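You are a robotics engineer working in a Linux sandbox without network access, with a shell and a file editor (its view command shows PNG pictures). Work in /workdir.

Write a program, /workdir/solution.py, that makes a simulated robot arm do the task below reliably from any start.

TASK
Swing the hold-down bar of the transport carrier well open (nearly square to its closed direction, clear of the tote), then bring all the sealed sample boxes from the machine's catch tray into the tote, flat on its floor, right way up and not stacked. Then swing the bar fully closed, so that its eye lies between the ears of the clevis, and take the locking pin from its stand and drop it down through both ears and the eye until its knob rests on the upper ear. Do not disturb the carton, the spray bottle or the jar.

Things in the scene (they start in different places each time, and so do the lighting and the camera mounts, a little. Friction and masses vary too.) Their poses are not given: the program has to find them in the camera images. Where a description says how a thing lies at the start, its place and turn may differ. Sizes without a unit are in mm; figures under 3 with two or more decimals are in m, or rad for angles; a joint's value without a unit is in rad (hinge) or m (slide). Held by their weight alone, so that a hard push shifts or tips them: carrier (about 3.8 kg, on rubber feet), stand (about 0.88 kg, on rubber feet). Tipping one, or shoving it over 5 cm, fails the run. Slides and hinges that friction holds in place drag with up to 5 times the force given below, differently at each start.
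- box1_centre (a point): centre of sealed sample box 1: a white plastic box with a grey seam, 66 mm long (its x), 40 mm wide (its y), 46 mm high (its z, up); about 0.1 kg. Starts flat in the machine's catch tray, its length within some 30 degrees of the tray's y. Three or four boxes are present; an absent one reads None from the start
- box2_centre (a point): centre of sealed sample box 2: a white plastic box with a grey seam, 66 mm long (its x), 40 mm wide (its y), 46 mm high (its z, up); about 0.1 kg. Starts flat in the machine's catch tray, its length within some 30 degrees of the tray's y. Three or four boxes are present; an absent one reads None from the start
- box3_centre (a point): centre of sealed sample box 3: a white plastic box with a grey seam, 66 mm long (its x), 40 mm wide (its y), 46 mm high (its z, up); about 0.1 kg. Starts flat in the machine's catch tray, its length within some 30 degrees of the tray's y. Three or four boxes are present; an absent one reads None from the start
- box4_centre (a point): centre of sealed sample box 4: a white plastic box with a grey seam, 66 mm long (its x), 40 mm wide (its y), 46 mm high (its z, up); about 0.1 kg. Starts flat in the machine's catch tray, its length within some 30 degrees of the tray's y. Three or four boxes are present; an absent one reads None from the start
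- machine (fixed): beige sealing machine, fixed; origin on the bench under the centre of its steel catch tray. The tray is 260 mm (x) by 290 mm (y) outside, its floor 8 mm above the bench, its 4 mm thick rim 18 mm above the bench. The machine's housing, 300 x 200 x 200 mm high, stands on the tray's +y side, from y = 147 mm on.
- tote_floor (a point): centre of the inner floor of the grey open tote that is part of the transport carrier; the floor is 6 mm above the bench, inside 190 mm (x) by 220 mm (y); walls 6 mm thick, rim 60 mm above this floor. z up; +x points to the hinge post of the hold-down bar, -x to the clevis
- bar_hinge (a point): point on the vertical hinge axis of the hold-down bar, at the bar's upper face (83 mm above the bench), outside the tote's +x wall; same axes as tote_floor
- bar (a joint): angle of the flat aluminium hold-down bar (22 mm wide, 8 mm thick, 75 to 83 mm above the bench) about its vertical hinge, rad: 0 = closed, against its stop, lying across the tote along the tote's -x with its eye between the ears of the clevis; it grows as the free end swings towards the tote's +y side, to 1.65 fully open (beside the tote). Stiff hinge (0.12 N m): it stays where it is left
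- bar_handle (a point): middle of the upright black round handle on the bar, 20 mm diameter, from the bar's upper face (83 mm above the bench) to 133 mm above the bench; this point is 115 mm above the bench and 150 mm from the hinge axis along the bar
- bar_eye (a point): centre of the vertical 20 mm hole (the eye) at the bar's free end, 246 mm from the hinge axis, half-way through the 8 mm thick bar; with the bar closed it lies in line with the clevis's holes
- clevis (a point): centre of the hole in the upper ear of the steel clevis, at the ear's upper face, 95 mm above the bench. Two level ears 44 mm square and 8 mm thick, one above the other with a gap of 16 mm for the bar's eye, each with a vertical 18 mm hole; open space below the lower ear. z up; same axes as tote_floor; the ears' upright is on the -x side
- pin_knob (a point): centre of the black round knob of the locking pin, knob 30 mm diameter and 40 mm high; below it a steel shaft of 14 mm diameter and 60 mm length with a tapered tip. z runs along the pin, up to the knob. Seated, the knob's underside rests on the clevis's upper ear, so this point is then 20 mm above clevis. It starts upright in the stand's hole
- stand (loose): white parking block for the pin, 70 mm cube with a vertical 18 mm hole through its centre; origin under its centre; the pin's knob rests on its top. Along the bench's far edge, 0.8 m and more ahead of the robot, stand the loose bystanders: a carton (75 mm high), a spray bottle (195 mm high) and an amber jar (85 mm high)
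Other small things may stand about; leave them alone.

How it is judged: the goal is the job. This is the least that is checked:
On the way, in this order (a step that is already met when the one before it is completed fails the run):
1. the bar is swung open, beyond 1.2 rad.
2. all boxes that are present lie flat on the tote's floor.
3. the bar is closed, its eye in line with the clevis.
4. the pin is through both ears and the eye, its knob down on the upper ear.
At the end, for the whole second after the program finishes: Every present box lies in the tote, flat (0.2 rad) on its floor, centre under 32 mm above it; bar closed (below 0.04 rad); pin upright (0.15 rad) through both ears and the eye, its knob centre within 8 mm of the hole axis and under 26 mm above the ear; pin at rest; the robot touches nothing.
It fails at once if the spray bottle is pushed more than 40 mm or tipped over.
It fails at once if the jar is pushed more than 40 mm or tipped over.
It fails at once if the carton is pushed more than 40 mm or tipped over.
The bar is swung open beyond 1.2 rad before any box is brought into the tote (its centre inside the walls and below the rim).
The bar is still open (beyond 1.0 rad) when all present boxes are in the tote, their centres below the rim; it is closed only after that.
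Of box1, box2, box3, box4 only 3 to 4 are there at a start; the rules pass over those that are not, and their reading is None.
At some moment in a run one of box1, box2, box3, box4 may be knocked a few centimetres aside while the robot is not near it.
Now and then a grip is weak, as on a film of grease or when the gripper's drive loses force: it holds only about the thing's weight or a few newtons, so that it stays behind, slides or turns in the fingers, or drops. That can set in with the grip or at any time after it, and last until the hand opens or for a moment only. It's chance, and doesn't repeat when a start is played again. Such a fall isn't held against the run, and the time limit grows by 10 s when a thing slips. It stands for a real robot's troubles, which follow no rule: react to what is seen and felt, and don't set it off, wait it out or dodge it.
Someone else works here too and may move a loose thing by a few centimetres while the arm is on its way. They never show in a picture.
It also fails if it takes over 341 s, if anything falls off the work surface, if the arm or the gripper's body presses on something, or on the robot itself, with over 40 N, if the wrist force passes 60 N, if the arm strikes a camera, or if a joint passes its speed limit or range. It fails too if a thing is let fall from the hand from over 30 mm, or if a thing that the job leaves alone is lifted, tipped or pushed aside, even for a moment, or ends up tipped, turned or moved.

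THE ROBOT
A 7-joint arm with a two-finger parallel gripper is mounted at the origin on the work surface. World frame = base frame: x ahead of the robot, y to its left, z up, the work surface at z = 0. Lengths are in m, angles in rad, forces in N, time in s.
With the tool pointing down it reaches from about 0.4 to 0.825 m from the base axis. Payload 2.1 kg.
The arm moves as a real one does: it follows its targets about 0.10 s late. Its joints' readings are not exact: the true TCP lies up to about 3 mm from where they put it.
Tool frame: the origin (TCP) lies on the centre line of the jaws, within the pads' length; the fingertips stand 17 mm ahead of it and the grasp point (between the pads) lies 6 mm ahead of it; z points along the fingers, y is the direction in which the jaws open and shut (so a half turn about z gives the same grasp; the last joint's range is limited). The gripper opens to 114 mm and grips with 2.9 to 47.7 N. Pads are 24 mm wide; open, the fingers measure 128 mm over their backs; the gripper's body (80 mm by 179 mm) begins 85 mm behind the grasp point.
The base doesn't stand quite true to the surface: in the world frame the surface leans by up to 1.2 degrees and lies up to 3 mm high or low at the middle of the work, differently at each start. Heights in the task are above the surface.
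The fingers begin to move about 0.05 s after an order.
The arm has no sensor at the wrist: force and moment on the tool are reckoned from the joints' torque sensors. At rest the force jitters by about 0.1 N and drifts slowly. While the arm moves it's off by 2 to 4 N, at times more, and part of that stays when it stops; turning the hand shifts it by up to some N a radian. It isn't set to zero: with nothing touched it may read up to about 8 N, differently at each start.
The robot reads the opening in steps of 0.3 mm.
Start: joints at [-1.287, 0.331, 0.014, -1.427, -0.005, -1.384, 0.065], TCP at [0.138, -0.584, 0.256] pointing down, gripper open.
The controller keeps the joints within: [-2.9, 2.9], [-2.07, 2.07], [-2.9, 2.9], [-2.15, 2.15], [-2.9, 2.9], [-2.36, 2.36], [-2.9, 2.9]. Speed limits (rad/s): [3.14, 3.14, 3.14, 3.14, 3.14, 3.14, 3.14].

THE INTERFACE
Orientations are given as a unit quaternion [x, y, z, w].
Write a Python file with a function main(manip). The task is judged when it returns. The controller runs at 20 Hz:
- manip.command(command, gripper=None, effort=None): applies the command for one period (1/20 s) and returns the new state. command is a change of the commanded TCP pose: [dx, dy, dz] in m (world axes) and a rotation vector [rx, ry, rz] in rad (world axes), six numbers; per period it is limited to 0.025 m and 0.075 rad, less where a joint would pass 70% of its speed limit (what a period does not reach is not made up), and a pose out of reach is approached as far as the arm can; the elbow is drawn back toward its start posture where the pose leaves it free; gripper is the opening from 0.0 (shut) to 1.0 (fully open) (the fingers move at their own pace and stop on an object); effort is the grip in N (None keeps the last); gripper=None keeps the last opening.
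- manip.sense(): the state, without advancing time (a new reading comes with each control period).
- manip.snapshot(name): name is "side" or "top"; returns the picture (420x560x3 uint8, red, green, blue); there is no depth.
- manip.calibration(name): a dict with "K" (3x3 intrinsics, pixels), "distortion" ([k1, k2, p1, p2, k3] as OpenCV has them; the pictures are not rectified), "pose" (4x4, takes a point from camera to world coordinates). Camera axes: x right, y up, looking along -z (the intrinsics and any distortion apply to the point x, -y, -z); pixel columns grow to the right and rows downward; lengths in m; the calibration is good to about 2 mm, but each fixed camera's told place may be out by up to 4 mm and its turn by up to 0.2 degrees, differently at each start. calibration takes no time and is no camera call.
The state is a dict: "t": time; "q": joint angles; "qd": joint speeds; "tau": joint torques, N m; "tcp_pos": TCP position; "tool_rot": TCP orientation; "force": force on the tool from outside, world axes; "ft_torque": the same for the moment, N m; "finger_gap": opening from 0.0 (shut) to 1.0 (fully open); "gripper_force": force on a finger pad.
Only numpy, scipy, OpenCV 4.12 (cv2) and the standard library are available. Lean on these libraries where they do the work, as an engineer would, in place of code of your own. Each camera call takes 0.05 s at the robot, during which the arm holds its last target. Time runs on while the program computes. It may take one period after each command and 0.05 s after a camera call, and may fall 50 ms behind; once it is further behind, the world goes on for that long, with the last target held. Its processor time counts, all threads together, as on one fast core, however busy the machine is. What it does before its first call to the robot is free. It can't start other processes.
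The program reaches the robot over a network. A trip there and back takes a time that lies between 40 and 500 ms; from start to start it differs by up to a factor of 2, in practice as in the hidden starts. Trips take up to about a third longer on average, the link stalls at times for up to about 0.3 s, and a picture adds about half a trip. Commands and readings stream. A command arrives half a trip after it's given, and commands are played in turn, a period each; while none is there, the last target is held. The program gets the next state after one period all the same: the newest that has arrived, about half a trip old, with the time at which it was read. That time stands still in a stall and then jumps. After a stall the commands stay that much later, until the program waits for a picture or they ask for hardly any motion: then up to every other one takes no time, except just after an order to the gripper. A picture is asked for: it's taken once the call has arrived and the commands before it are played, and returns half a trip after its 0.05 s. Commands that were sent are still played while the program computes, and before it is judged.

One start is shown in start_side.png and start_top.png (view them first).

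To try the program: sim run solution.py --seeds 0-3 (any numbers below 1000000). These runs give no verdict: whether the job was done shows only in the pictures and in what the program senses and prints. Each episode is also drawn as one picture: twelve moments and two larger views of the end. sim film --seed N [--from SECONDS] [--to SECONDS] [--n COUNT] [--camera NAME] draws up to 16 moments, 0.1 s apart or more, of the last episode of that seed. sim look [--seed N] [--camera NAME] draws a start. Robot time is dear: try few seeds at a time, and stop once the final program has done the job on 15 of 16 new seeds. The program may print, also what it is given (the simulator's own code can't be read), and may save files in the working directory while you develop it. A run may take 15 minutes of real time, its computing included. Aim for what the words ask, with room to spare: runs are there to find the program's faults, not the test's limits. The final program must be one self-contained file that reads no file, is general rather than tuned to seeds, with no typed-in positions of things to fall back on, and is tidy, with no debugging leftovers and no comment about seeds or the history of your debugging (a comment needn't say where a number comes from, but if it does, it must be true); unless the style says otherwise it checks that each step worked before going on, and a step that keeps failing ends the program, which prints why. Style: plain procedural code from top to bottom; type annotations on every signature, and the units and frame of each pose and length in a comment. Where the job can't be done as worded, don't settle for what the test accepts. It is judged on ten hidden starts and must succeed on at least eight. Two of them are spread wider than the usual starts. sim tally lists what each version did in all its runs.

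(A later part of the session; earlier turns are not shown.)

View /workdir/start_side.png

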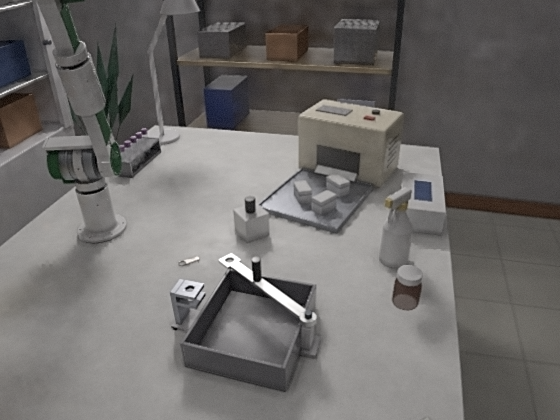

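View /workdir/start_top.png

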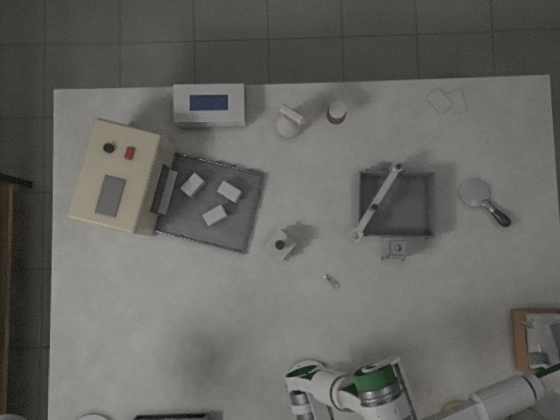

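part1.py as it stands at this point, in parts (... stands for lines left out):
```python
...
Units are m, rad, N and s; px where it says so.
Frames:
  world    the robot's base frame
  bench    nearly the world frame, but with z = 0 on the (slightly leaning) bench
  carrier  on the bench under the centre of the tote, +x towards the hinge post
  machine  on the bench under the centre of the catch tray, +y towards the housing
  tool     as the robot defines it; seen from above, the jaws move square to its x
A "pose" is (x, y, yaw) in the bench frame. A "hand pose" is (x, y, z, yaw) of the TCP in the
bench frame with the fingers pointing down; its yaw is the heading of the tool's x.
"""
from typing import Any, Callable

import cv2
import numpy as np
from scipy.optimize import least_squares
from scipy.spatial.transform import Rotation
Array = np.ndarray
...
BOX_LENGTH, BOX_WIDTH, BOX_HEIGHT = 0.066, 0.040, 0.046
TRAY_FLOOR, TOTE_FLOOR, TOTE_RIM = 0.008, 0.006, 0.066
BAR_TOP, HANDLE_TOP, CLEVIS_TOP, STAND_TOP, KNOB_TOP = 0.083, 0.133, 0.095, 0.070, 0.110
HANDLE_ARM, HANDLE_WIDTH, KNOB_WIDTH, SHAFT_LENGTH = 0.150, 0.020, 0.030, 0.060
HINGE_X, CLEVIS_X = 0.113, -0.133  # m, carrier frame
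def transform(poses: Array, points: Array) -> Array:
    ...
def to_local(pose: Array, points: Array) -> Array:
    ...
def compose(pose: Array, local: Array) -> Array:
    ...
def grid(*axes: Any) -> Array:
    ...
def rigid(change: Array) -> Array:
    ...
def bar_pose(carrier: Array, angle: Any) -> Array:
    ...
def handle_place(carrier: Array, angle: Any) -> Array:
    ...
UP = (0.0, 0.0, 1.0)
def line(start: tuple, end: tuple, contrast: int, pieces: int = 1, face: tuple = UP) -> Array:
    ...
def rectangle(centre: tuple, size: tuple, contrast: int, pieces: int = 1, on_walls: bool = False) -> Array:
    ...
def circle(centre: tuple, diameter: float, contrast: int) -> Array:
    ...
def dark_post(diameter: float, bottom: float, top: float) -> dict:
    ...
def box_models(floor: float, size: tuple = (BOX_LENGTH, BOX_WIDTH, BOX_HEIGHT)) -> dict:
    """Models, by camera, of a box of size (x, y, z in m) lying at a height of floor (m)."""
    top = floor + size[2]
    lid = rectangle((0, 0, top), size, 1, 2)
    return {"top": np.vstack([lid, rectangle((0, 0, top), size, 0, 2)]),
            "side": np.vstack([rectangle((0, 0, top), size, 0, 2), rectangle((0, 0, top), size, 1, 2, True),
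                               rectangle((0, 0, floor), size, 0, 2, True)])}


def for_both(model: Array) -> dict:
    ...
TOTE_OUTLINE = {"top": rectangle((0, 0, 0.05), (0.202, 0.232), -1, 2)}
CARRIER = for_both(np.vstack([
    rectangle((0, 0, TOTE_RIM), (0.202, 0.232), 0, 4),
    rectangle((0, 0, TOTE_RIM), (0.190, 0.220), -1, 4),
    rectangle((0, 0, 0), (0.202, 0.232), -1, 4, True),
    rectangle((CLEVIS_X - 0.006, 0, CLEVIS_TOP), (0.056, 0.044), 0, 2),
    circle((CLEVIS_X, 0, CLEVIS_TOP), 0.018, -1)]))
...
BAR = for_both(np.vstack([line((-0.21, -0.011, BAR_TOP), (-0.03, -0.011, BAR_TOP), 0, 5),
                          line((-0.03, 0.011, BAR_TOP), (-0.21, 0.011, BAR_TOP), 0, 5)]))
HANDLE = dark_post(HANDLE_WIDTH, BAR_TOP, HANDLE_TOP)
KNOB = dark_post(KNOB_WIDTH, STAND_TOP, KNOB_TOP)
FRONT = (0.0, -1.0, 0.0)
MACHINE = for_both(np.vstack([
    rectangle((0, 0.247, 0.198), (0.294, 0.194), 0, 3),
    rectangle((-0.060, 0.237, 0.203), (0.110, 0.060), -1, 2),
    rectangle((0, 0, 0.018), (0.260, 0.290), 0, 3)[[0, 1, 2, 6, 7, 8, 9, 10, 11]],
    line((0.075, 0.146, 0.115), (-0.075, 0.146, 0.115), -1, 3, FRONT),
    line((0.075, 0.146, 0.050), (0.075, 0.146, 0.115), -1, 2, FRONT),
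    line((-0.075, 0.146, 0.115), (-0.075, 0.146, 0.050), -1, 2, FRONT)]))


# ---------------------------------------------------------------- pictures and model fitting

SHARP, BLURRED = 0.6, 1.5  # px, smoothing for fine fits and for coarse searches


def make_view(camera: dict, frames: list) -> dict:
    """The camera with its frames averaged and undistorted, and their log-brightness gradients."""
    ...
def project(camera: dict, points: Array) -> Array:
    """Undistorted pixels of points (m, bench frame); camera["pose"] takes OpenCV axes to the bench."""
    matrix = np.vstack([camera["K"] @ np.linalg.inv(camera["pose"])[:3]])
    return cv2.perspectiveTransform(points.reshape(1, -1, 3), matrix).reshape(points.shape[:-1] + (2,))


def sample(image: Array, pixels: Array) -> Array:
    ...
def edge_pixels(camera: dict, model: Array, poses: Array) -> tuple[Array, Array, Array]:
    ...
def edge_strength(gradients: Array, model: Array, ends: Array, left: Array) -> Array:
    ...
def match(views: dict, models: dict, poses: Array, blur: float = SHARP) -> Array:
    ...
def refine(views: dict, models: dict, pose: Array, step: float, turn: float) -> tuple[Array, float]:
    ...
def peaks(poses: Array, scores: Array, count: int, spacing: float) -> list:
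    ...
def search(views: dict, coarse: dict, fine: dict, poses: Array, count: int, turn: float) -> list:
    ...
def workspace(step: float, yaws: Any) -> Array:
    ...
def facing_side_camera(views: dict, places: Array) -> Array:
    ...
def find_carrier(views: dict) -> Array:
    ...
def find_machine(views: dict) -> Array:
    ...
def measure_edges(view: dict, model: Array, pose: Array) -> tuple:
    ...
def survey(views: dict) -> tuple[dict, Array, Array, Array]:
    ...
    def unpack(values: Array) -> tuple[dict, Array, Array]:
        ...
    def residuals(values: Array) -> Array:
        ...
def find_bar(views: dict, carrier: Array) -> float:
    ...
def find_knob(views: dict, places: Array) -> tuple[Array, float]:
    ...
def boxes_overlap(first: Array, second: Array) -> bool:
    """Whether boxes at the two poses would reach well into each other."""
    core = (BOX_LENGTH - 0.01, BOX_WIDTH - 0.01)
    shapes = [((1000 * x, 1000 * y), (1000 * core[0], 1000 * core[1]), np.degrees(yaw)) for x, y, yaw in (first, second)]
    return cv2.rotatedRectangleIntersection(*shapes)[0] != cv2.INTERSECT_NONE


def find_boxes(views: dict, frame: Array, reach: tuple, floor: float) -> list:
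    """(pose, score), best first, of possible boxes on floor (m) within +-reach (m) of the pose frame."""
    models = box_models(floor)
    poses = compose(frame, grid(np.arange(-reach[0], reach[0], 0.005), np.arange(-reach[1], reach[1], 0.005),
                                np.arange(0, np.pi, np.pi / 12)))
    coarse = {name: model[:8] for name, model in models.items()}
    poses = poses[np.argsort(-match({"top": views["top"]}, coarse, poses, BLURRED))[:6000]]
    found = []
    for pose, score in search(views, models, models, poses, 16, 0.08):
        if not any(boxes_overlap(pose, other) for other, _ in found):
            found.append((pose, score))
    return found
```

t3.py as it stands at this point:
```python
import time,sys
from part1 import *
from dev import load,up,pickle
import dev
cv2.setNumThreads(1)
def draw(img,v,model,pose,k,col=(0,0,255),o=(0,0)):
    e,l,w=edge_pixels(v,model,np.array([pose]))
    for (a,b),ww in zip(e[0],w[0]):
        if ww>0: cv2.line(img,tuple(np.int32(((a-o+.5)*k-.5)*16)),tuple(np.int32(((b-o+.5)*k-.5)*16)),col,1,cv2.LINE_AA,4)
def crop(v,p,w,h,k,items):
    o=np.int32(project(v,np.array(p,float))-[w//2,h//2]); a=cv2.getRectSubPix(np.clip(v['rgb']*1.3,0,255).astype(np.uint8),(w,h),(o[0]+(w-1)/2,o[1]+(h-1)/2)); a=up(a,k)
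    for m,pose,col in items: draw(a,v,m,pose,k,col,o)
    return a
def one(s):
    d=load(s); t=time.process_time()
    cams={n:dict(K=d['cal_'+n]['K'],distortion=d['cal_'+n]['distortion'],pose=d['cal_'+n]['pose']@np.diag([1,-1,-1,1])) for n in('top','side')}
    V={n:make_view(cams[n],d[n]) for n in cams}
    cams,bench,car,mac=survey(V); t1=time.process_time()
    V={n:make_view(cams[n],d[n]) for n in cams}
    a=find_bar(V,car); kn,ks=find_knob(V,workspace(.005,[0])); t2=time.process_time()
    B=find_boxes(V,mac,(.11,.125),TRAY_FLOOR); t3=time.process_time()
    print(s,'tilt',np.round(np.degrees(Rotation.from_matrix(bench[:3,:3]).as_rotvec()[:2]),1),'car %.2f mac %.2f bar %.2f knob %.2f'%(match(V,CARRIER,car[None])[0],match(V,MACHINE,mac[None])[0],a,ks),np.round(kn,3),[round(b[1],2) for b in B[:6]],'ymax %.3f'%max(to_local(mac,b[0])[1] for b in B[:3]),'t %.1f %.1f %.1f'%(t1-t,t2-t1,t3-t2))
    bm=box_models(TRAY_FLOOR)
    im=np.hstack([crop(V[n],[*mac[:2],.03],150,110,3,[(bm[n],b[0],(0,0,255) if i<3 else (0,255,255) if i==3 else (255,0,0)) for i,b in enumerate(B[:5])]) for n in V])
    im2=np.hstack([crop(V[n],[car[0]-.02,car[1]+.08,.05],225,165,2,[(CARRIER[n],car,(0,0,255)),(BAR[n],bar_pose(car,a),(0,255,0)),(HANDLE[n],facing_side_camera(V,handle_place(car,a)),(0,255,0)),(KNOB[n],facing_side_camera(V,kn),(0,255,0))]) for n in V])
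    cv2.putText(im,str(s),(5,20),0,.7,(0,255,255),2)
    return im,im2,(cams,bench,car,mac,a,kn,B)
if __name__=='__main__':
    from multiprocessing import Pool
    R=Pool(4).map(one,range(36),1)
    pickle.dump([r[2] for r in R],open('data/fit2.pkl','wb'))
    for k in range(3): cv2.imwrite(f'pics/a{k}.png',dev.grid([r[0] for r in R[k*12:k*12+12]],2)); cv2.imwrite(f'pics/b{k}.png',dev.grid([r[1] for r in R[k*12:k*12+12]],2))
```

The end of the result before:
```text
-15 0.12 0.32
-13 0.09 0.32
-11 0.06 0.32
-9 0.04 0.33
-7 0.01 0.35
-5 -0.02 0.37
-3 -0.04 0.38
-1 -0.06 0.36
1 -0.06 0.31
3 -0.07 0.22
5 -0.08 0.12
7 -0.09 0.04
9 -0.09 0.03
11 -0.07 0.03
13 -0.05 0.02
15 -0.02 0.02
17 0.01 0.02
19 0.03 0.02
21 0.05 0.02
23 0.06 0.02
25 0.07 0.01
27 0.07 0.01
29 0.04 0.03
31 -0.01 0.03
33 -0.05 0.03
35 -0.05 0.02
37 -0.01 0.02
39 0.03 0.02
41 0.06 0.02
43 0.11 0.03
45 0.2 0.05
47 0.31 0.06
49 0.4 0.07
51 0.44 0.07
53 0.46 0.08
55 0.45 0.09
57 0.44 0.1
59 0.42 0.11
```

```bash
cd /workdir; python3 - <<'E'
s=open('part1.py').read()
s=s.replace('''A "pose" is (x, y, yaw) in the bench frame. A "hand pose" is (x, y, z, yaw) of the TCP in the
bench frame with the fingers pointing down; its yaw is the heading of the tool's x.
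''','''A "pose" is (x, y, yaw) in the bench frame. A "hand" is (x, y, z, yaw, pitch) of the TCP in the
bench frame: yaw is the heading of the tool's x, and pitch swings the fingertips from straight
down towards that heading.
''')
s=s.replace('''                               rectangle((0, 0, floor), size, 0, 2, True)])}''','''                               rectangle((0, 0, top - 0.0075), size, 1, 2, True),
                               rectangle((0, 0, top - 0.0155), size, -1, 2, True),
                               rectangle((0, 0, floor), size, 0, 1, True)])}''')
s=s.replace('''matrix = np.vstack([camera["K"] @ np.linalg.inv(camera["pose"])[:3]])''','''matrix = camera["K"] @ np.linalg.inv(camera["pose"])[:3]''')
i=s.index('def find_boxes')
s=s[:i]+'''def find_boxes(views: dict, poses: Array, floor: float, solids: Array) -> list:
    """(pose, score), best first, of possible boxes near poses, on floor (m) and clear of solids."""
    models = box_models(floor)
    poses = poses[np.argsort(-match({"top": views["top"]}, {"top": models["top"][:8]}, poses, BLURRED))[:6000]]
    core = box_outline(BOX_LENGTH - 0.008, BOX_WIDTH - 0.008, floor)
    poses = poses[clearance(transform(poses, core), solids) > 0]
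    found = []
    for pose, score in search(views, models, models, poses, 14, 0.08):
        if not any(boxes_overlap(pose, other) for other, _ in found):
            found.append((pose, score))
    return found


def poses_within(frame: Array, reach_x: float, reach_y: float) -> Array:
    """Box poses all over a rectangle that reaches this far (m) from the pose frame."""
    return compose(frame, grid(np.arange(-reach_x, reach_x, 0.005), np.arange(-reach_y, reach_y, 0.005),
                               np.arange(0, np.pi, np.pi / 12)))
'''
solids='''# ---------------------------------------------------------------- solids and clearance
# A solid is a block standing on the bench: its pose, then its length, width and height (m).

def solids_at(pose: Array, blocks: list) -> Array:
    """Solids of blocks (x, y, length, width, height in m) in the frame of the thing at pose."""
    return np.array([[*compose(pose, (x, y, 0)), *size] for x, y, *size in blocks])


def machine_solids(machine: Array) -> Array:
    """The housing, its chute and the tray's rim."""
    return solids_at(machine, [(0, 0.247, 0.3, 0.2, 0.2), (0, 0.133, 0.14, 0.028, 0.045),
                               (0.128, 0, 0.004, 0.29, 0.018), (-0.128, 0, 0.004, 0.29, 0.018),
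                               (0, -0.143, 0.26, 0.004, 0.018)])


def carrier_solids(carrier: Array, angle: float) -> Array:
    """The tote's walls, the clevis, the hinge post, and the bar with its handle at angle (rad)."""
    fixed = solids_at(carrier, [(0.098, 0, 0.006, 0.232, TOTE_RIM), (-0.098, 0, 0.006, 0.232, TOTE_RIM),
                                (0, 0.113, 0.202, 0.006, TOTE_RIM), (0, -0.113, 0.202, 0.006, TOTE_RIM),
                                (CLEVIS_X - 0.006, 0, 0.056, 0.044, CLEVIS_TOP), (HINGE_X, 0, 0.03, 0.03, 0.097)])
    moving = solids_at(bar_pose(carrier, angle), [(-0.13, 0, 0.27, 0.024, BAR_TOP),
                                                  (-HANDLE_ARM, 0, HANDLE_WIDTH, HANDLE_WIDTH, HANDLE_TOP)])
    return np.vstack([fixed, moving])


def stand_solids(knob: Array) -> Array:
    """The stand, whichever way it is turned, and the pin's knob at (x, y) in m, bench frame."""
    return solids_at(np.append(knob, 0), [(0, 0, 0.09, 0.09, STAND_TOP), (0, 0, KNOB_WIDTH, KNOB_WIDTH, KNOB_TOP)])


def box_solids(poses: list, floor: float) -> Array:
    """Boxes at poses, lying at a height of floor (m)."""
    return np.array([[*pose, BOX_LENGTH, BOX_WIDTH, floor + BOX_HEIGHT] for pose in poses]).reshape(-1, 6)


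def box_outline(length: float, width: float, height: float) -> Array:
    """Points round a level rectangle of length by width at a height (m, own frame)."""
    return rectangle((0, 0, height), (length, width), 0, 4)[:, :3]


def clearance(points: Array, solids: Array) -> Array:
    """Least distance (m, negative inside) from each set of points (sets, n, 3; bench frame) to solids."""
    least = np.full(len(points), np.inf)
    for solid in solids:
        beyond = np.abs(to_local(solid[:3], points)) - solid[3:5] / 2
        least = np.minimum(least, np.maximum(np.maximum(beyond[..., 0], beyond[..., 1]), points[..., 2] - solid[5]).min(1))
    return least


'''
k='# ---------------------------------------------------------------- pictures and model'
s=s.replace(k,solids+k)
open('part1.py','w').write(s)
t=open('t3.py').read().replace("find_boxes(V,mac,(.11,.125),TRAY_FLOOR)","find_boxes(V,poses_within(mac,.11,.125),TRAY_FLOOR,machine_solids(mac))")
open('t3.py','w').write(t)
E
OMP_NUM_THREADS=1 OPENBLAS_NUM_THREADS=1 python3 t3.py | sort -n | sed 's/tilt.*knob//'
cat > part2.py <<'E'


# ---------------------------------------------------------------- the robot
# "robot" is a dict: "manip", the newest "state", the "cameras", "bench" (4x4, bench to world) and
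# the commanded "hand" with its world-frame "position" (m) and "rotation".

PERIOD = 0.05  # s
FULL_OPENING, FINGERTIP = 0.114, 0.017  # m; the fingertips stand this far ahead of the TCP
TRAVEL_HEIGHT = 0.21  # m, TCP above the bench
LOOKOUT = np.array([0.29, -0.37, 0.22, -0.6, 0.0])  # hand that leaves both cameras a free view
WRIST_RANGE = 2.55  # rad, largest yaw of the hand from the arm's own heading


class TaskFailed(Exception):
    """A step kept failing."""


def report(robot: dict, message: str) -> None:
    """Print a line of progress."""
    print(f"[{robot['state']['t']:5.1f} s] {message}")


def hand_rotation(hands: Array) -> Rotation:
    """Rotation from the tool frame to the bench frame."""
    return Rotation.from_euler("ZYX", np.stack([hands[..., 3], -hands[..., 4], np.full(hands.shape[:-1], np.pi)], -1))


def tcp(robot: dict) -> Array:
    """Measured position of the TCP (m, bench frame)."""
    return (np.linalg.inv(robot["bench"]) @ np.append(robot["state"]["tcp_pos"], 1))[:3]


def gap(robot: dict) -> float:
    """Measured opening of the jaws, m."""
    return robot["state"]["finger_gap"] * FULL_OPENING


def adopt_measured_pose(robot: dict) -> None:
    """Take the pose of the arm, which must be free and at rest, to be the commanded one."""
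    robot["state"] = robot["manip"].sense()
    robot["position"] = np.array(robot["state"]["tcp_pos"])
    robot["rotation"] = Rotation.from_quat(robot["state"]["tool_rot"])
    heading = robot["bench"][:3, :3].T @ robot["rotation"].apply([1, 0, 0])
    robot["hand"] = np.array([*tcp(robot), np.arctan2(heading[1], heading[0]), np.arcsin(heading[2])])


def step(robot: dict, hand: Array, opening: float | None = None, effort: float | None = None) -> None:
    """Command a hand, and perhaps an opening (m) and a grip (N), for one period."""
    position = (robot["bench"] @ np.append(hand[:3], 1))[:3]
    rotation = Rotation.from_matrix(robot["bench"][:3, :3]) * hand_rotation(hand)
    change = [*(position - robot["position"]), *(rotation * robot["rotation"].inv()).as_rotvec()]
    gripper = None if opening is None else float(np.clip(opening / FULL_OPENING, 0, 1))
    state = robot["manip"].command(change, gripper=gripper, effort=effort)
    robot.update(state=state, hand=np.array(hand), position=position, rotation=rotation)


def wait(robot: dict, seconds: float) -> None:
    """Hold still until the readings have advanced by seconds."""
    end = robot["state"]["t"] + seconds
    while robot["state"]["t"] < end:
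        step(robot, robot["hand"])


def settle(robot: dict) -> None:
    """Hold still until the arm has arrived, for two seconds at most."""
    end = robot["state"]["t"] + 2.0
    while robot["state"]["t"] < end and np.linalg.norm(tcp(robot) - robot["hand"][:3]) > 0.001:
        step(robot, robot["hand"])


def ramp(duration: float) -> Array:
    """Shares of a move, one per period, that takes duration (s) at full speed and starts and ends softly."""
    speeds = np.convolve(np.ones(max(int(np.ceil(duration / PERIOD)), 1)), np.hanning(9)[1:-1])
    return np.cumsum(speeds) / speeds.sum()


def move(robot: dict, goal: Array, speed: float = 0.35, while_true: Callable[[], bool] = lambda: True) -> bool:
    """Swing the hand round the base to goal at speed (m/s). Stops, with False, when while_true fails."""
    start, end = (np.array([np.hypot(*hand[:2]), np.arctan2(hand[1], hand[0]), *hand[2:]]) for hand in (robot["hand"], goal))
    change = end - start
    length = np.linalg.norm(change[:3] * [1, max(start[0], end[0]), 1])
    for share in ramp(max(length / speed, np.linalg.norm(change[3:]) / 1.2, abs(change[3] - change[1]) / 1.8)):
        radius, heading, *rest = start + share * change
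        step(robot, np.array([radius * np.cos(heading), radius * np.sin(heading), *rest]))
        if not while_true():
            return False
    return True


def at_height(hand: Array, height: float) -> Array:
    """The same hand with its TCP at a height (m above the bench)."""
    return np.array([*hand[:2], height, *hand[3:]])


def travel(robot: dict, goal: Array, while_true: Callable[[], bool] = lambda: True) -> bool:
    """Move up, over everything and down to goal. Stops, with False, when while_true fails."""
    height = max(TRAVEL_HEIGHT, goal[2])
    way = [(at_height(goal, height), 0.35)]
    if robot["hand"][2] < TRAVEL_HEIGHT - 0.005:
        way.insert(0, (at_height(robot["hand"], height), 0.25))
    if goal[2] < height:
        way.append((goal, 0.25))
    return all(move(robot, hand, speed, while_true) for hand, speed in way)


def lower(robot: dict, height: float, speed: float, limit: float, empty: bool = False) -> bool:
    """Feel the way down to a height (m) at speed (m/s); True if stopped early by limit (N).

    The target never leads the arm by more than a little, which bounds the force whatever the link
    does. With an empty hand, any force on a finger counts as contact too.
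    """
    wait(robot, 0.1)
    unloaded = robot["state"]["force"][2]
    deadline = robot["state"]["t"] + 3.0 + 2 * (robot["hand"][2] - height) / speed
    while tcp(robot)[2] > height + 0.0007:
        state = robot["state"]
        if state["force"][2] - unloaded > limit or (empty and state["gripper_force"] > 1.0) or state["t"] > deadline:
            step(robot, at_height(robot["hand"], tcp(robot)[2]))
            return True
        lowest = max(height, tcp(robot)[2] - 0.003 - 0.25 * speed, robot["hand"][2] - speed * PERIOD)
        step(robot, at_height(robot["hand"], min(lowest, robot["hand"][2])))
    return False


def set_jaws(robot: dict, opening: float, effort: float) -> float:
    """Move the jaws towards an opening (m) with a grip (N) until they stop; returns their gap (m)."""
    step(robot, robot["hand"], opening, effort)
    wait(robot, 0.4)
    for _ in range(12):
        before = gap(robot)
        if abs(before - opening) < 0.001:
            break
        wait(robot, 0.12)
        if abs(gap(robot) - before) < 0.0004:
            break
    return gap(robot)


def take_views(robot: dict, names: tuple = ("top", "side"), frames: int = 2) -> dict:
    """Views by camera name, each averaged over some frames."""
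    views = {name: make_view(robot["cameras"][name], [robot["manip"].snapshot(name) for _ in range(frames)])
             for name in names}
    step(robot, robot["hand"])
    return views


def look(robot: dict, scene: dict) -> None:
    """Move out of the way, take new views, and bring the carrier, bar and knob in scene up to date."""
    travel(robot, LOOKOUT)
    views = scene["views"] = take_views(robot)
    carrier, score = refine(views, CARRIER, scene["carrier"], 0.002, 0.01)
    if score < 0.8 * scene["carrier_score"]:
        carrier, score = refine(views, CARRIER, find_carrier(views), 0.002, 0.01)
    if np.abs((carrier - scene["carrier"]) * [1, 1, 0.13]).max() > 0.002:
        report(robot, "the carrier has moved")
        scene.update(carrier=carrier, carrier_score=score)
    scene["bar"] = find_bar(views, scene["carrier"])
    nearby = np.arange(-0.08, 0.08, 0.005)
    scene["knob"], scene["knob_score"] = find_knob(views, scene["knob"] + grid(nearby, nearby))
    adopt_measured_pose(robot)


def still_there(robot: dict, scene: dict, models: dict, pose: Array) -> bool:
    """Whether the side camera shows a thing at pose about as well as it did at the last look."""
    before = match({"side": scene["views"]["side"]}, models, pose[None])[0]
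    now = match(take_views(robot, ("side",), 1), models, pose[None])[0]
    print("   still %.2f %.2f" % (before, now)) #DBG
    return now > 0.7 * before


# ---------------------------------------------------------------- the bar

BAR_OPEN = 1.56  # rad
HANDLE_HEIGHT = 0.112 + FINGERTIP  # m, TCP above the bench
CAGE = HANDLE_WIDTH + 0.003  # m, opening in which the handle is free to turn and to slide


def hand_on_handle(carrier: Array, angle: float) -> Array:
    """Hand whose jaws stand before and behind the handle at a hinge angle (rad)."""
    return np.array([*handle_place(carrier, angle), HANDLE_HEIGHT, carrier[2] - angle, 0.0])


def push_to_stop(robot: dict, carrier: Array, angle: float) -> None:
    """Push the caged handle slowly on from angle (rad) until the bar is felt to meet its closed stop."""
    drags = []
    while angle > -0.07:
        drags.append(robot["state"]["gripper_force"])
        lag = np.linalg.norm(tcp(robot)[:2] - robot["hand"][:2])
        if angle < 0.03 and (drags[-1] > np.median(drags) + 4.0 or lag > 0.007):
            break
        angle -= 0.003
        step(robot, hand_on_handle(carrier, angle))
    print("   stop at", angle, np.round(drags[::3], 1)) #DBG


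def swing_bar(robot: dict, scene: dict, closing: bool) -> None:
    """Cage the handle between the jaws and lead the bar round, open or against its closed stop."""
    carrier, start = scene["carrier"], scene["bar"]
    hand = hand_on_handle(carrier, start)
    step(robot, robot["hand"], HANDLE_WIDTH + 0.03, 20.0)
    travel(robot, at_height(hand, HANDLE_TOP + FINGERTIP + 0.015))
    settle(robot)
    if not still_there(robot, scene, CARRIER, carrier) or lower(robot, HANDLE_HEIGHT, 0.025, 7.0, empty=True):
        report(robot, "the handle is not where it was seen")
        return
    set_jaws(robot, CAGE, 20.0)
    end = min(start, 0.09) if closing else BAR_OPEN + 0.01
    for share in ramp(abs(end - start) / 0.55):
        step(robot, hand_on_handle(carrier, start + share * (end - start)))
        if robot["state"]["gripper_force"] > 15.0:
            report(robot, "the bar is blocked")
            break
    else:
        settle(robot)
        if closing:
            push_to_stop(robot, carrier, end)
    set_jaws(robot, HANDLE_WIDTH + 0.025, 20.0)


def bring_bar(robot: dict, scene: dict, closing: bool) -> None:
    """Swing the bar until the cameras show it closed, or well open."""
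    for _ in range(4):
        swing_bar(robot, scene, closing)
        look(robot, scene)
        report(robot, f"the bar stands at {scene['bar']:.2f} rad")
        if (scene["bar"] < 0.025) if closing else (scene["bar"] > BAR_OPEN - 0.1):
            return
    raise TaskFailed(f"the bar would not {'close' if closing else 'open'}")


# ---------------------------------------------------------------- from the cameras to the arm

EAR_HALF = 0.022  # m, from the clevis's hole to the free sides of its ears


def touch_clevis(robot: dict, scene: dict) -> Array | None:
    """Offset (x, y in m, carrier frame) of the clevis as felt from the clevis as seen, or None.

    With the hand off centre, the jaws close gently until one finger rests on the ears' +y side,
    and after a quarter turn on their +x side.
    """
    carrier, height, opening = scene["carrier"], 0.081 + FINGERTIP, 0.104
    hands = [np.array([*transform(carrier, np.array(place)), height, carrier[2] + yaw, 0.0])
             for place, yaw in (((CLEVIS_X, -0.012), 0.0), ((CLEVIS_X - 0.018, 0.0), -np.pi / 2))]
    step(robot, robot["hand"], opening, 10.0)
    travel(robot, at_height(hands[0], CLEVIS_TOP + FINGERTIP + 0.012))
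    settle(robot)
    if not still_there(robot, scene, CARRIER, carrier) or lower(robot, height, 0.025, 7.0, empty=True):
        return None
    offset = np.zeros(2)
    for hand, axis in zip(hands, (1, 0)):
        move(robot, hand, 0.1)
        settle(robot)
        set_jaws(robot, 0.0, 3.0)
        wait(robot, 0.2)
        offset[axis] = to_local(carrier, tcp(robot))[axis] + gap(robot) / 2 - EAR_HALF - (CLEVIS_X, 0)[axis]
        print("   touch", gap(robot), robot["state"]["gripper_force"], tcp(robot) - hand[:3]) #DBG
        set_jaws(robot, opening, 10.0)
    return offset if np.abs(offset).max() < 0.012 else None


def align_with_clevis(robot: dict, scene: dict) -> None:
    """Shift the bench frame so that the arm reaches the clevis exactly where the cameras see it."""
    for _ in range(3):
        offset = touch_clevis(robot, scene)
        if offset is not None:
            shift = transform(scene["carrier"] * [0, 0, 1], offset)
            robot["bench"] = robot["bench"] @ rigid(np.array([*shift, 0, 0, 0, 0]))
            robot["hand"][:2] -= shift
            report(robot, f"felt the clevis {np.round(offset * 1000, 1)} mm from where it was seen")
            return
        look(robot, scene)
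    raise TaskFailed("the clevis could not be felt where it was seen")


# ---------------------------------------------------------------- the boxes

BOX_GRIP = 20.0  # N
GRASP_DEPTH = 0.009  # m, TCP under the top of a held box
BODY = np.vstack([grid(np.linspace(-0.06, 0.025, 5), np.linspace(-0.09, 0.09, 10), [-0.079]),  # m, tool frame
                  grid([-0.06, 0.025], [-0.09, 0.09], [-0.13, -0.19])])


def hand_clearance(hands: Array, opening: float, solids: Array) -> Array:
    """Room (m) between solids and the gripper at each of hands, its jaws at an opening (m)."""
    sides = np.outer([-1, 1], [opening / 2, opening / 2 + 0.008]).ravel()
    fingers = grid([-0.012, 0, 0.012], sides, [FINGERTIP, -0.015, -0.05])
    turned = np.einsum("hij,pj->hpi", hand_rotation(hands).as_matrix(), np.vstack([fingers, BODY]))
    points = hands[:, None, :3] + turned
    return np.minimum(clearance(points[:, :len(fingers)], solids), clearance(points[:, len(fingers):], solids) - 0.004)


def within_wrist_range(hands: Array) -> Array:
    """The hands with their yaws wrapped about the arm's heading; those out of range are left out."""
    heading = np.arctan2(hands[:, 1], hands[:, 0])
    turn = (hands[:, 3] - heading + np.pi) % (2 * np.pi) - np.pi
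    return np.column_stack([hands[:, :3], heading + turn, hands[:, 4]])[np.abs(turn) < WRIST_RANGE]


def plan_grasp(box: Array, floor: float, solids: Array) -> dict:
    """The roomiest plain grasp of the box at a pose, lying at a height of floor (m), among solids."""
    plans = []
    for width, quarter, reach in ((BOX_WIDTH, 0, 0.012), (BOX_LENGTH, 1, 0.005)):
        options = grid(np.linspace(-reach, reach, 5), (np.array([0, 2]) + quarter) * np.pi / 2, np.linspace(-0.45, 0.45, 7))
        slides, yaws, pitches = options[:, 0], options[:, 1] + box[2], options[:, 2]
        hands = within_wrist_range(np.column_stack([
            box[0] + slides * np.cos(yaws), box[1] + slides * np.sin(yaws),
            np.full(len(options), floor + BOX_HEIGHT - GRASP_DEPTH), yaws, pitches]))
        for slack in (0.013, 0.009, 0.006):
            room = np.minimum(hand_clearance(hands, width + 2 * slack, solids), slack)
            merit = (room - 0.25 * np.linalg.norm(hands[:, :2] - box[:2], axis=1) - 0.012 * np.abs(hands[:, 4])
                     - 0.002 * quarter - 0.0003 * np.abs(hands[:, 3]))
            best = merit.argmax()
            plans.append({"box": box, "floor": floor, "hand": hands[best], "width": width,
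                          "opening": width + 2 * slack, "room": room[best], "merit": merit[best]})
    return max(plans, key=lambda plan: plan["merit"])


def plan_release(grasp: dict, carrier: Array, solids: Array) -> Array:
    """Hand that sets the held box on the tote's floor, clear of solids, near the middle of a quarter."""
    box, hand = grasp["box"], grasp["hand"]
    spots = compose(carrier, grid(np.arange(-8, 9) * 0.0084, np.arange(-9, 10) * 0.0087, np.arange(4) * np.pi / 2))
    held = compose(spots[0] * 0, (*to_local(box, hand), 0))[:2]
    hands = within_wrist_range(np.column_stack([
        transform(spots, held), np.full(len(spots), hand[2] - grasp["floor"] + TOTE_FLOOR),
        spots[:, 2] + hand[3] - box[2], np.full(len(spots), hand[4])]))
    yaws = hands[:, 3] - hand[3] + box[2]
    spots = np.column_stack([hands[:, :2] - transform(np.outer(yaws, [0, 0, 1]), held), yaws])
    room = np.minimum(hand_clearance(hands, grasp["width"] + 0.012, solids),
                      clearance(transform(spots, box_outline(BOX_LENGTH, BOX_WIDTH, TOTE_FLOOR)), solids))
    astray = np.abs(np.abs(to_local(carrier, spots)) - [0.042, 0.052]).sum(1)
    best = (np.minimum(room, 0.018) - 0.2 * astray - 0.001 * np.abs(hands[:, 3] - hand[3])).argmax()
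    print("   release", np.round(to_local(carrier, spots[best]), 3), np.round(hands[best], 3), room[best]) #DBG
    if room[best] < 0.002:
        raise TaskFailed("there is no room left in the tote")
    return hands[best]


def pick_box(robot: dict, scene: dict, grasp: dict, confirm: bool) -> bool:
    """Close the jaws on a box, after confirming that it has not moved if asked; True if it is held."""
    hand, top = grasp["hand"], grasp["floor"] + BOX_HEIGHT
    step(robot, robot["hand"], grasp["opening"], BOX_GRIP)
    travel(robot, at_height(hand, top + FINGERTIP + 0.045))
    if confirm and not still_there(robot, scene, box_models(grasp["floor"]), grasp["box"]):
        report(robot, "the box is no longer where it was seen")
        return False
    move(robot, at_height(hand, top + FINGERTIP + 0.014), 0.12)
    settle(robot)
    if lower(robot, hand[2], 0.028, 7.0, empty=True):
        report(robot, "a finger met something on the way down")
        return False
    width = set_jaws(robot, 0.0, BOX_GRIP)
    print("   grip", width, robot["state"]["gripper_force"], np.round((tcp(robot) - hand[:3]) * 1e3, 1)) #DBG
    if abs(width - grasp["width"]) > 0.004:
        report(robot, f"the jaws closed to {width * 1000:.0f} mm, not on a box")
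        set_jaws(robot, grasp["opening"], BOX_GRIP)
        return False
    return True


def put_box(robot: dict, grasp: dict, hand: Array) -> bool:
    """Carry the held box to hand, set it down by feel and let go; False if it was lost on the way."""
    def holding() -> bool:
        return gap(robot) > grasp["width"] - 0.006

    if not travel(robot, at_height(hand, hand[2] + 0.085), holding):
        report(robot, "the box slipped out of the jaws")
        return False
    settle(robot)
    if not lower(robot, hand[2] + 0.012, 0.035, 6.0):
        lower(robot, hand[2] - 0.012, 0.012, 4.5)
    print("   set down at", (tcp(robot)[2] - hand[2]) * 1e3, gap(robot)) #DBG
    set_jaws(robot, grasp["width"] + 0.012, BOX_GRIP)
    move(robot, at_height(hand, hand[2] + 0.05), 0.12)
    return True


def load_boxes(robot: dict, scene: dict) -> None:
    """Move boxes into the tote until the tray is empty."""
    confirm = True
    for _ in range(10):
        views, carrier, machine = scene["views"], scene["carrier"], scene["machine"]
        fixtures = np.vstack([machine_solids(machine), carrier_solids(carrier, scene["bar"]), stand_solids(scene["knob"])])
        tray = find_boxes(views, poses_within(machine, 0.11, 0.125), TRAY_FLOOR, machine_solids(machine))
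        tote = find_boxes({"top": views["top"]}, poses_within(carrier, 0.078, 0.093), TOTE_FLOOR, carrier_solids(carrier, BAR_OPEN))
        print("   tray", [round(s, 2) for _, s in tray], "tote", [round(s, 2) for _, s in tote]) #DBG
        tray = [pose for pose, score in tray if score > 0.38]
        tote = [pose for pose, score in tote if score > 0.5]
        report(robot, f"{len(tray)} boxes in the tray, {len(tote)} in the tote")
        if not tray:
            return
        grasp = max((plan_grasp(box, TRAY_FLOOR, np.vstack([fixtures, box_solids(tray[:i] + tray[i + 1:], TRAY_FLOOR)]))
                     for i, box in enumerate(tray)), key=lambda plan: plan["merit"])
        print("   grasp", np.round(grasp["hand"], 3), grasp["width"], grasp["opening"], round(grasp["room"], 4)) #DBG
        release = plan_release(grasp, carrier, np.vstack([fixtures, box_solids(tote, TOTE_FLOOR)]))
        confirm = pick_box(robot, scene, grasp, confirm)
        if confirm:
            put_box(robot, grasp, release)
        look(robot, scene)
    raise TaskFailed("the boxes could not all be moved")


# ---------------------------------------------------------------- the pin

PIN_GRIP = 25.0  # N
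KNOB_HOLD = 0.010 + FINGERTIP  # m, TCP above the underside of the held knob
SEATED_KNOB = dark_post(KNOB_WIDTH, CLEVIS_TOP, CLEVIS_TOP + 0.04)


def pick_pin(robot: dict, scene: dict) -> bool:
    """Close the jaws on the knob of the pin in its stand; True if it is held."""
    hand = np.array([*scene["knob"], STAND_TOP + KNOB_HOLD, 0.0, 0.0])
    step(robot, robot["hand"], KNOB_WIDTH + 0.03, PIN_GRIP)
    travel(robot, at_height(hand, KNOB_TOP + FINGERTIP + 0.04))
    if not still_there(robot, scene, KNOB, facing_side_camera(scene["views"], scene["knob"])):
        report(robot, "the pin is no longer where it was seen")
        return False
    move(robot, at_height(hand, KNOB_TOP + FINGERTIP + 0.014), 0.12)
    settle(robot)
    if lower(robot, hand[2], 0.02, 6.0, empty=True):
        report(robot, "a finger met something on the way down")
        return False
    set_jaws(robot, 0.0, 4.0)
    width = set_jaws(robot, 0.0, PIN_GRIP)
    print("   grip", width, robot["state"]["gripper_force"], np.round((tcp(robot) - hand[:3]) * 1e3, 1)) #DBG
    if abs(width - KNOB_WIDTH) > 0.003:
        report(robot, f"the jaws closed to {width * 1000:.0f} mm, not on the knob")
        set_jaws(robot, KNOB_WIDTH + 0.03, PIN_GRIP)
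        return False
    return True


def insert_pin(robot: dict, scene: dict) -> None:
    """Draw the held pin from its stand, feel it into the clevis until its knob rests, and let go."""
    def holding() -> bool:
        return gap(robot) > KNOB_WIDTH - 0.005

    seat = np.array([*transform(scene["carrier"], np.array([CLEVIS_X, 0.0])), CLEVIS_TOP + KNOB_HOLD, 0.0, 0.0])
    above = seat[2] + SHAFT_LENGTH + 0.012
    if not (move(robot, at_height(robot["hand"], STAND_TOP + KNOB_HOLD + SHAFT_LENGTH), 0.06, holding)
            and travel(robot, at_height(seat, above + 0.03), holding)):
        report(robot, "the pin slipped out of the jaws")
        return
    take_views(robot, ("side",), 2) #DBG
    ring = [(0.0, 0.0)] + [radius * np.array([np.cos(turn), np.sin(turn)]) for radius in (0.005, 0.009)
                           for turn in np.radians([0, 180, 60, 240, 120, 300])]
    for offset in ring:
        move(robot, at_height(seat + [*offset, 0, 0, 0], above), 0.08)
        settle(robot)
        lower(robot, seat[2] - 0.009, 0.015, 8.0)
        short = tcp(robot)[2] - seat[2]
        report(robot, f"the pin stopped {short * 1000:.0f} mm above its expected seat")
        print("   lateral", np.round((tcp(robot) - seat[:3]) * 1e3, 1)) #DBG
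        if short < 0.015 or not holding():
            set_jaws(robot, KNOB_WIDTH + 0.025, PIN_GRIP)
            move(robot, at_height(robot["hand"], robot["hand"][2] + 0.04), 0.1)
            return
        move(robot, at_height(robot["hand"], above), 0.08)
    raise TaskFailed("the pin would not go into the clevis")


def lock_bar(robot: dict, scene: dict) -> None:
    """Bring the pin from its stand until the cameras show its knob on the clevis."""
    for _ in range(4):
        if scene["knob_score"] < 0.55:
            raise TaskFailed("the pin is neither in its stand nor in the clevis")
        if pick_pin(robot, scene):
            insert_pin(robot, scene)
        look(robot, scene)
        hole = transform(scene["carrier"], np.array([CLEVIS_X, 0.0]))
        pose, score = refine(scene["views"], SEATED_KNOB, facing_side_camera(scene["views"], hole), 0.0015, 0.0)
        print("   seated", score, (pose[:2] - hole) * 1e3, scene["knob_score"]) #DBG
        if score > 0.55:
            report(robot, "the pin is seated")
            return
    raise TaskFailed("the pin could not be seated")


# ---------------------------------------------------------------- the job

def start(manip: Any) -> tuple[dict, dict]:
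    """Survey the bench; returns the robot and the scene, whose poses are in the bench frame."""
    robot = {"manip": manip, "bench": np.eye(4), "cameras": {}}
    for name in ("top", "side"):
        told = manip.calibration(name)
        robot["cameras"][name] = {"K": np.array(told["K"]), "distortion": np.array(told["distortion"]),
                                  "pose": np.array(told["pose"]) @ np.diag([1, -1, -1, 1])}
    adopt_measured_pose(robot)
    views = take_views(robot, frames=3)
    robot["cameras"], robot["bench"], carrier, machine = survey(views)
    views = {name: dict(view, pose=robot["cameras"][name]["pose"]) for name, view in views.items()}
    knob, knob_score = find_knob(views, workspace(0.005, [0.0]))
    scene = {"views": views, "first_views": views, "machine": machine, "carrier": carrier,
             "carrier_score": match(views, CARRIER, carrier[None])[0], "bar": find_bar(views, carrier),
             "knob": knob, "knob_score": knob_score}
    if min(scene["carrier_score"], match(views, MACHINE, machine[None])[0], knob_score) < 0.4:
        raise TaskFailed("the carrier, the machine and the pin were not all found")
    adopt_measured_pose(robot)
    travel(robot, LOOKOUT)
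    wait(robot, 1.0)
    adopt_measured_pose(robot)
    return robot, scene


def main(manip: Any) -> None:
    """Do the job, or print why it had to be given up."""
    cv2.setNumThreads(1)
    try:
        robot, scene = start(manip)
        bring_bar(robot, scene, closing=False)
        align_with_clevis(robot, scene)
        load_boxes(robot, scene)
        bring_bar(robot, scene, closing=True)
        lock_bar(robot, scene)
        report(robot, "done")
    except TaskFailed as failure:
        print(f"Gave up: {failure}.")
E
cat > wrap.py <<'E'

_main=main
def main(manip):
    import pickle,hashlib,traceback
    class M:
        log=[];pics=[]
        def command(s,c,gripper=None,effort=None):
            st=manip.command(c,gripper=gripper,effort=effort); s.log.append((c,gripper,effort,st)); return st
        def sense(s): return manip.sense()
        def snapshot(s,n):
            p=manip.snapshot(n); s.pics.append((n,len(s.log),manip.sense()['t'],p)); return p
        def calibration(s,n): return manip.calibration(n)
    m=M(); h=hashlib.md5(manip.calibration('top')['pose'].tobytes()).hexdigest()[:8]; print('HASH',h)
    try: _main(m)
    except Exception: print(traceback.format_exc())
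    finally: pickle.dump((m.log,m.pics,{n:manip.calibration(n) for n in('top','side')}),open('data/r_%s.pkl'%h,'wb'))
E
cat > go.sh <<'E'
cat part1.py part2.py wrap.py > devrun.py; cat part1.py part2.py > lib.py
cat part1.py part2.py | grep -v '#DBG' > solution.py
sim run devrun.py --seeds $1 > run.log; cat run.log; cat run.log >> all.log
python3 - <<'F'
import re,os
for s,h in re.findall(r'seed (\d+):.*?HASH (\w+)',open('run.log').read(),re.S):
    if os.path.exists(f'data/r_{h}.pkl'): os.rename(f'data/r_{h}.pkl',f'data/r{int(s):03d}.pkl')
F
E
time bash go.sh 0
```

```text
0  0.80 [ 0.457 -0.021] [0.68, 0.66, 0.56] ymax 0.040 t 0.9 0.1 0.2
1  0.78 [0.43  0.044] [0.72, 0.67, 0.61, 0.38] ymax 0.040 t 0.8 0.2 0.2
2  0.84 [ 0.437 -0.025] [0.7, 0.67, 0.62, 0.6] ymax 0.021 t 0.8 0.2 0.3
3  0.81 [ 0.441 -0.029] [0.72, 0.65, 0.57] ymax 0.078 t 0.8 0.1 0.2
4  0.74 [0.422 0.064] [0.7, 0.7, 0.68] ymax 0.024 t 0.6 0.2 0.2
5  0.76 [ 0.532 -0.029] [0.73, 0.72, 0.69] ymax 0.064 t 0.7 0.2 0.3
6  0.80 [0.437 0.092] [0.67, 0.66, 0.64, 0.62] ymax 0.070 t 0.6 0.2 0.2
7  0.82 [0.429 0.031] [0.7, 0.66, 0.58] ymax 0.071 t 0.6 0.2 0.2
8  0.79 [ 0.437 -0.088] [0.66, 0.64, 0.57, 0.56] ymax 0.065 t 0.6 0.2 0.2
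9  0.81 [0.416 0.074] [0.66, 0.62, 0.56, 0.47, 0.36] ymax 0.036 t 0.6 0.2 0.2
10  0.76 [0.448 0.089] [0.67, 0.64, 0.56] ymax 0.055 t 0.5 0.2 0.2
11  0.77 [0.496 0.023] [0.65, 0.63, 0.61, 0.4] ymax 0.025 t 0.6 0.2 0.2
12  0.84 [0.542 0.115] [0.63, 0.61, 0.61, 0.34] ymax 0.046 t 0.5 0.2 0.2
13  0.82 [0.441 0.013] [0.61, 0.6, 0.59, 0.32] ymax 0.045 t 0.6 0.2 0.2
14  0.85 [ 0.465 -0.022] [0.7, 0.68, 0.67, 0.6] ymax 0.063 t 0.6 0.2 0.2
15  0.79 [ 0.496 -0.017] [0.61, 0.58, 0.58, 0.41, 0.35] ymax 0.067 t 0.6 0.2 0.2
16  0.81 [0.459 0.029] [0.74, 0.72, 0.69] ymax 0.053 t 0.6 0.2 0.2
17  0.80 [ 0.423 -0.046] [0.7, 0.69, 0.68] ymax 0.060 t 0.6 0.2 0.2
18  0.81 [0.483 0.084] [0.76, 0.72, 0.64, 0.6] ymax 0.054 t 0.6 0.2 0.2
19  0.81 [0.462 0.09 ] [0.64, 0.6, 0.56] ymax 0.083 t 0.6 0.2 0.2
20  0.82 [ 0.457 -0.002] [0.71, 0.68, 0.58, 0.56] ymax 0.056 t 0.7 0.2 0.2
21  0.75 [0.54  0.032] [0.66, 0.6, 0.57, 0.53] ymax 0.072 t 0.6 0.2 0.2
22  0.79 [0.437 0.035] [0.7, 0.68, 0.66, 0.6] ymax 0.041 t 0.6 0.2 0.2
23  0.74 [0.417 0.146] [0.72, 0.69, 0.54] ymax 0.053 t 0.6 0.2 0.2
24  0.78 [0.448 0.151] [0.67, 0.66, 0.6, 0.57] ymax 0.062 t 0.5 0.2 0.2
25  0.80 [0.424 0.119] [0.68, 0.65, 0.56, 0.41] ymax 0.061 t 0.6 0.2 0.2
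26  0.83 [0.419 0.065] [0.7, 0.69, 0.62] ymax 0.051 t 0.6 0.1 0.2
27  0.77 [0.471 0.008] [0.63, 0.61, 0.6, 0.59] ymax 0.051 t 0.6 0.1 0.2
28  0.74 [ 0.452 -0.001] [0.61, 0.59, 0.58, 0.54] ymax 0.042 t 0.5 0.2 0.2
29  0.81 [0.442 0.055] [0.64, 0.63, 0.59] ymax 0.039 t 0.7 0.2 0.2
30  0.75 [0.431 0.029] [0.7, 0.67, 0.62, 0.35] ymax 0.057 t 0.8 0.2 0.2
31  0.81 [0.459 0.015] [0.73, 0.69, 0.59, 0.49] ymax 0.055 t 0.6 0.1 0.2
32  0.73 [0.473 0.13 ] [0.69, 0.67, 0.57, 0.56, 0.43] ymax 0.049 t 0.5 0.2 0.2
33  0.79 [0.432 0.035] [0.68, 0.63, 0.62, 0.57] ymax 0.070 t 0.5 0.1 0.2
34  0.70 [0.443 0.008] [0.67, 0.63, 0.61, 0.6] ymax 0.071 t 0.5 0.2 0.2
35  0.79 [0.415 0.161] [0.69, 0.65, 0.61, 0.6] ymax 0.037 t 0.5 0.1 0.2
seed 0: ran (138.57 s, 1.42 s of it while the program computed)
  peaks (forces smoothed over 0.04 s; joint_speed as a share of its limit): {'wrist_N': 21.02, 'joint_speed': 0.36}; upsets: ['box1 knocked at 46.4 s']
  printed:
    HASH 5caf0a9c
       still 0.63 0.63
    [ 17.3 s] the bar stands at 1.56 rad
       still 0.66 0.62
       touch 0.051688567905583946 2.9822939133737236 [-0.00134435  0.00705694 -0.00044518]
       touch 0.07293831248899067 2.9888302087783813 [ 0.00344755  0.00113983 -0.0003785 ]
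    [ 29.9 s] felt the clevis [-0. -1.] mm from where it was seen
       tray [0.67, 0.67, 0.56] tote [0.25, 0.24, 0.23, 0.23, 0.21, 0.2]
    [ 29.9 s] 3 boxes in the tray, 0 in the tote
       grasp [ 0.48   0.324  0.045 -0.704 -0.   ] 0.04 0.066 0.013
       release [-0.042  0.052] [ 0.515 -0.223  0.043  0.067 -0.   ] 0.019999999999999945
       still 0.60 0.59
       grip 0.04020221948212084 19.95937407016754 [-1.8  0.2 -0.6]
       set down at -2.155500144162492 0.04020221948212084
    [ 54.4 s] the carrier has moved
       tray [0.66, 0.52, 0.3] tote [0.85, 0.28]
    [ 54.4 s] 2 boxes in the tray, 1 in the tote
       grasp [ 0.464  0.409  0.045  0.164 -0.   ] 0.04 0.066 0.0123
       release [ 0.042 -0.052] [ 0.603 -0.321  0.043  0.067 -0.   ] 0.01999999999999988
       still 0.42 0.37
       grip 0.041063695613880576 19.384312538641097 [-1.4 -1.1 -0.6]
       set down at -2.621208746238425 0.041063695613880576
       tray [0.67, 0.3, 0.3, 0.29, 0.28] tote [0.85, 0.77]
    [ 77.5 s] 1 boxes in the tray, 2 in the tote
       grasp [ 0.35   0.331  0.045  0.114 -0.   ] 0.066 0.092 0.013
       release [0.042 0.044] [ 0.602 -0.225  0.043  0.067 -0.   ] 0.019499999999999976
       still 0.58 0.52
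       grip 0.06633366214549938 19.95108336210251 [-0.8 -0.7 -0.5]
       set down at -1.8789964681627247 0.06633366214549938
       tray [0.34, 0.33, 0.29, 0.28] tote [0.85, 0.84, 0.79]
    [ 98.7 s] 0 boxes in the tray, 3 in the tote
       still 0.67 0.67
       stop at -0.057000000000000065 [0.5 0.5 0.6 0.6 0.6 0.6 0.6 0.6 0.6 0.6 0.6 0.6 0.6 0.9 1.8 2.9 3.5]
    [115.3 s] the bar stands at 0.00 rad
       still 0.75 0.78
       grip 0.029577347190417474 24.99807447195053 [-0.6 -0.3 -0.3]
    [132.8 s] the pin stopped -2 mm above its expected seat
       lateral [-0.4 -0.3 -1.9]
       seated 0.7891287803649902 [ 0.75   -0.1875] 0.2789689004421234
    [137.0 s] the pin is seated
    [137.0 s] done
seed 0 drawn, picture: /workdir/pics/film_40_0.png
1 run

real	3m16.444s
user	0m0.121s
sys	0m0.028s
```

View /workdir/pics/film_40_0.png

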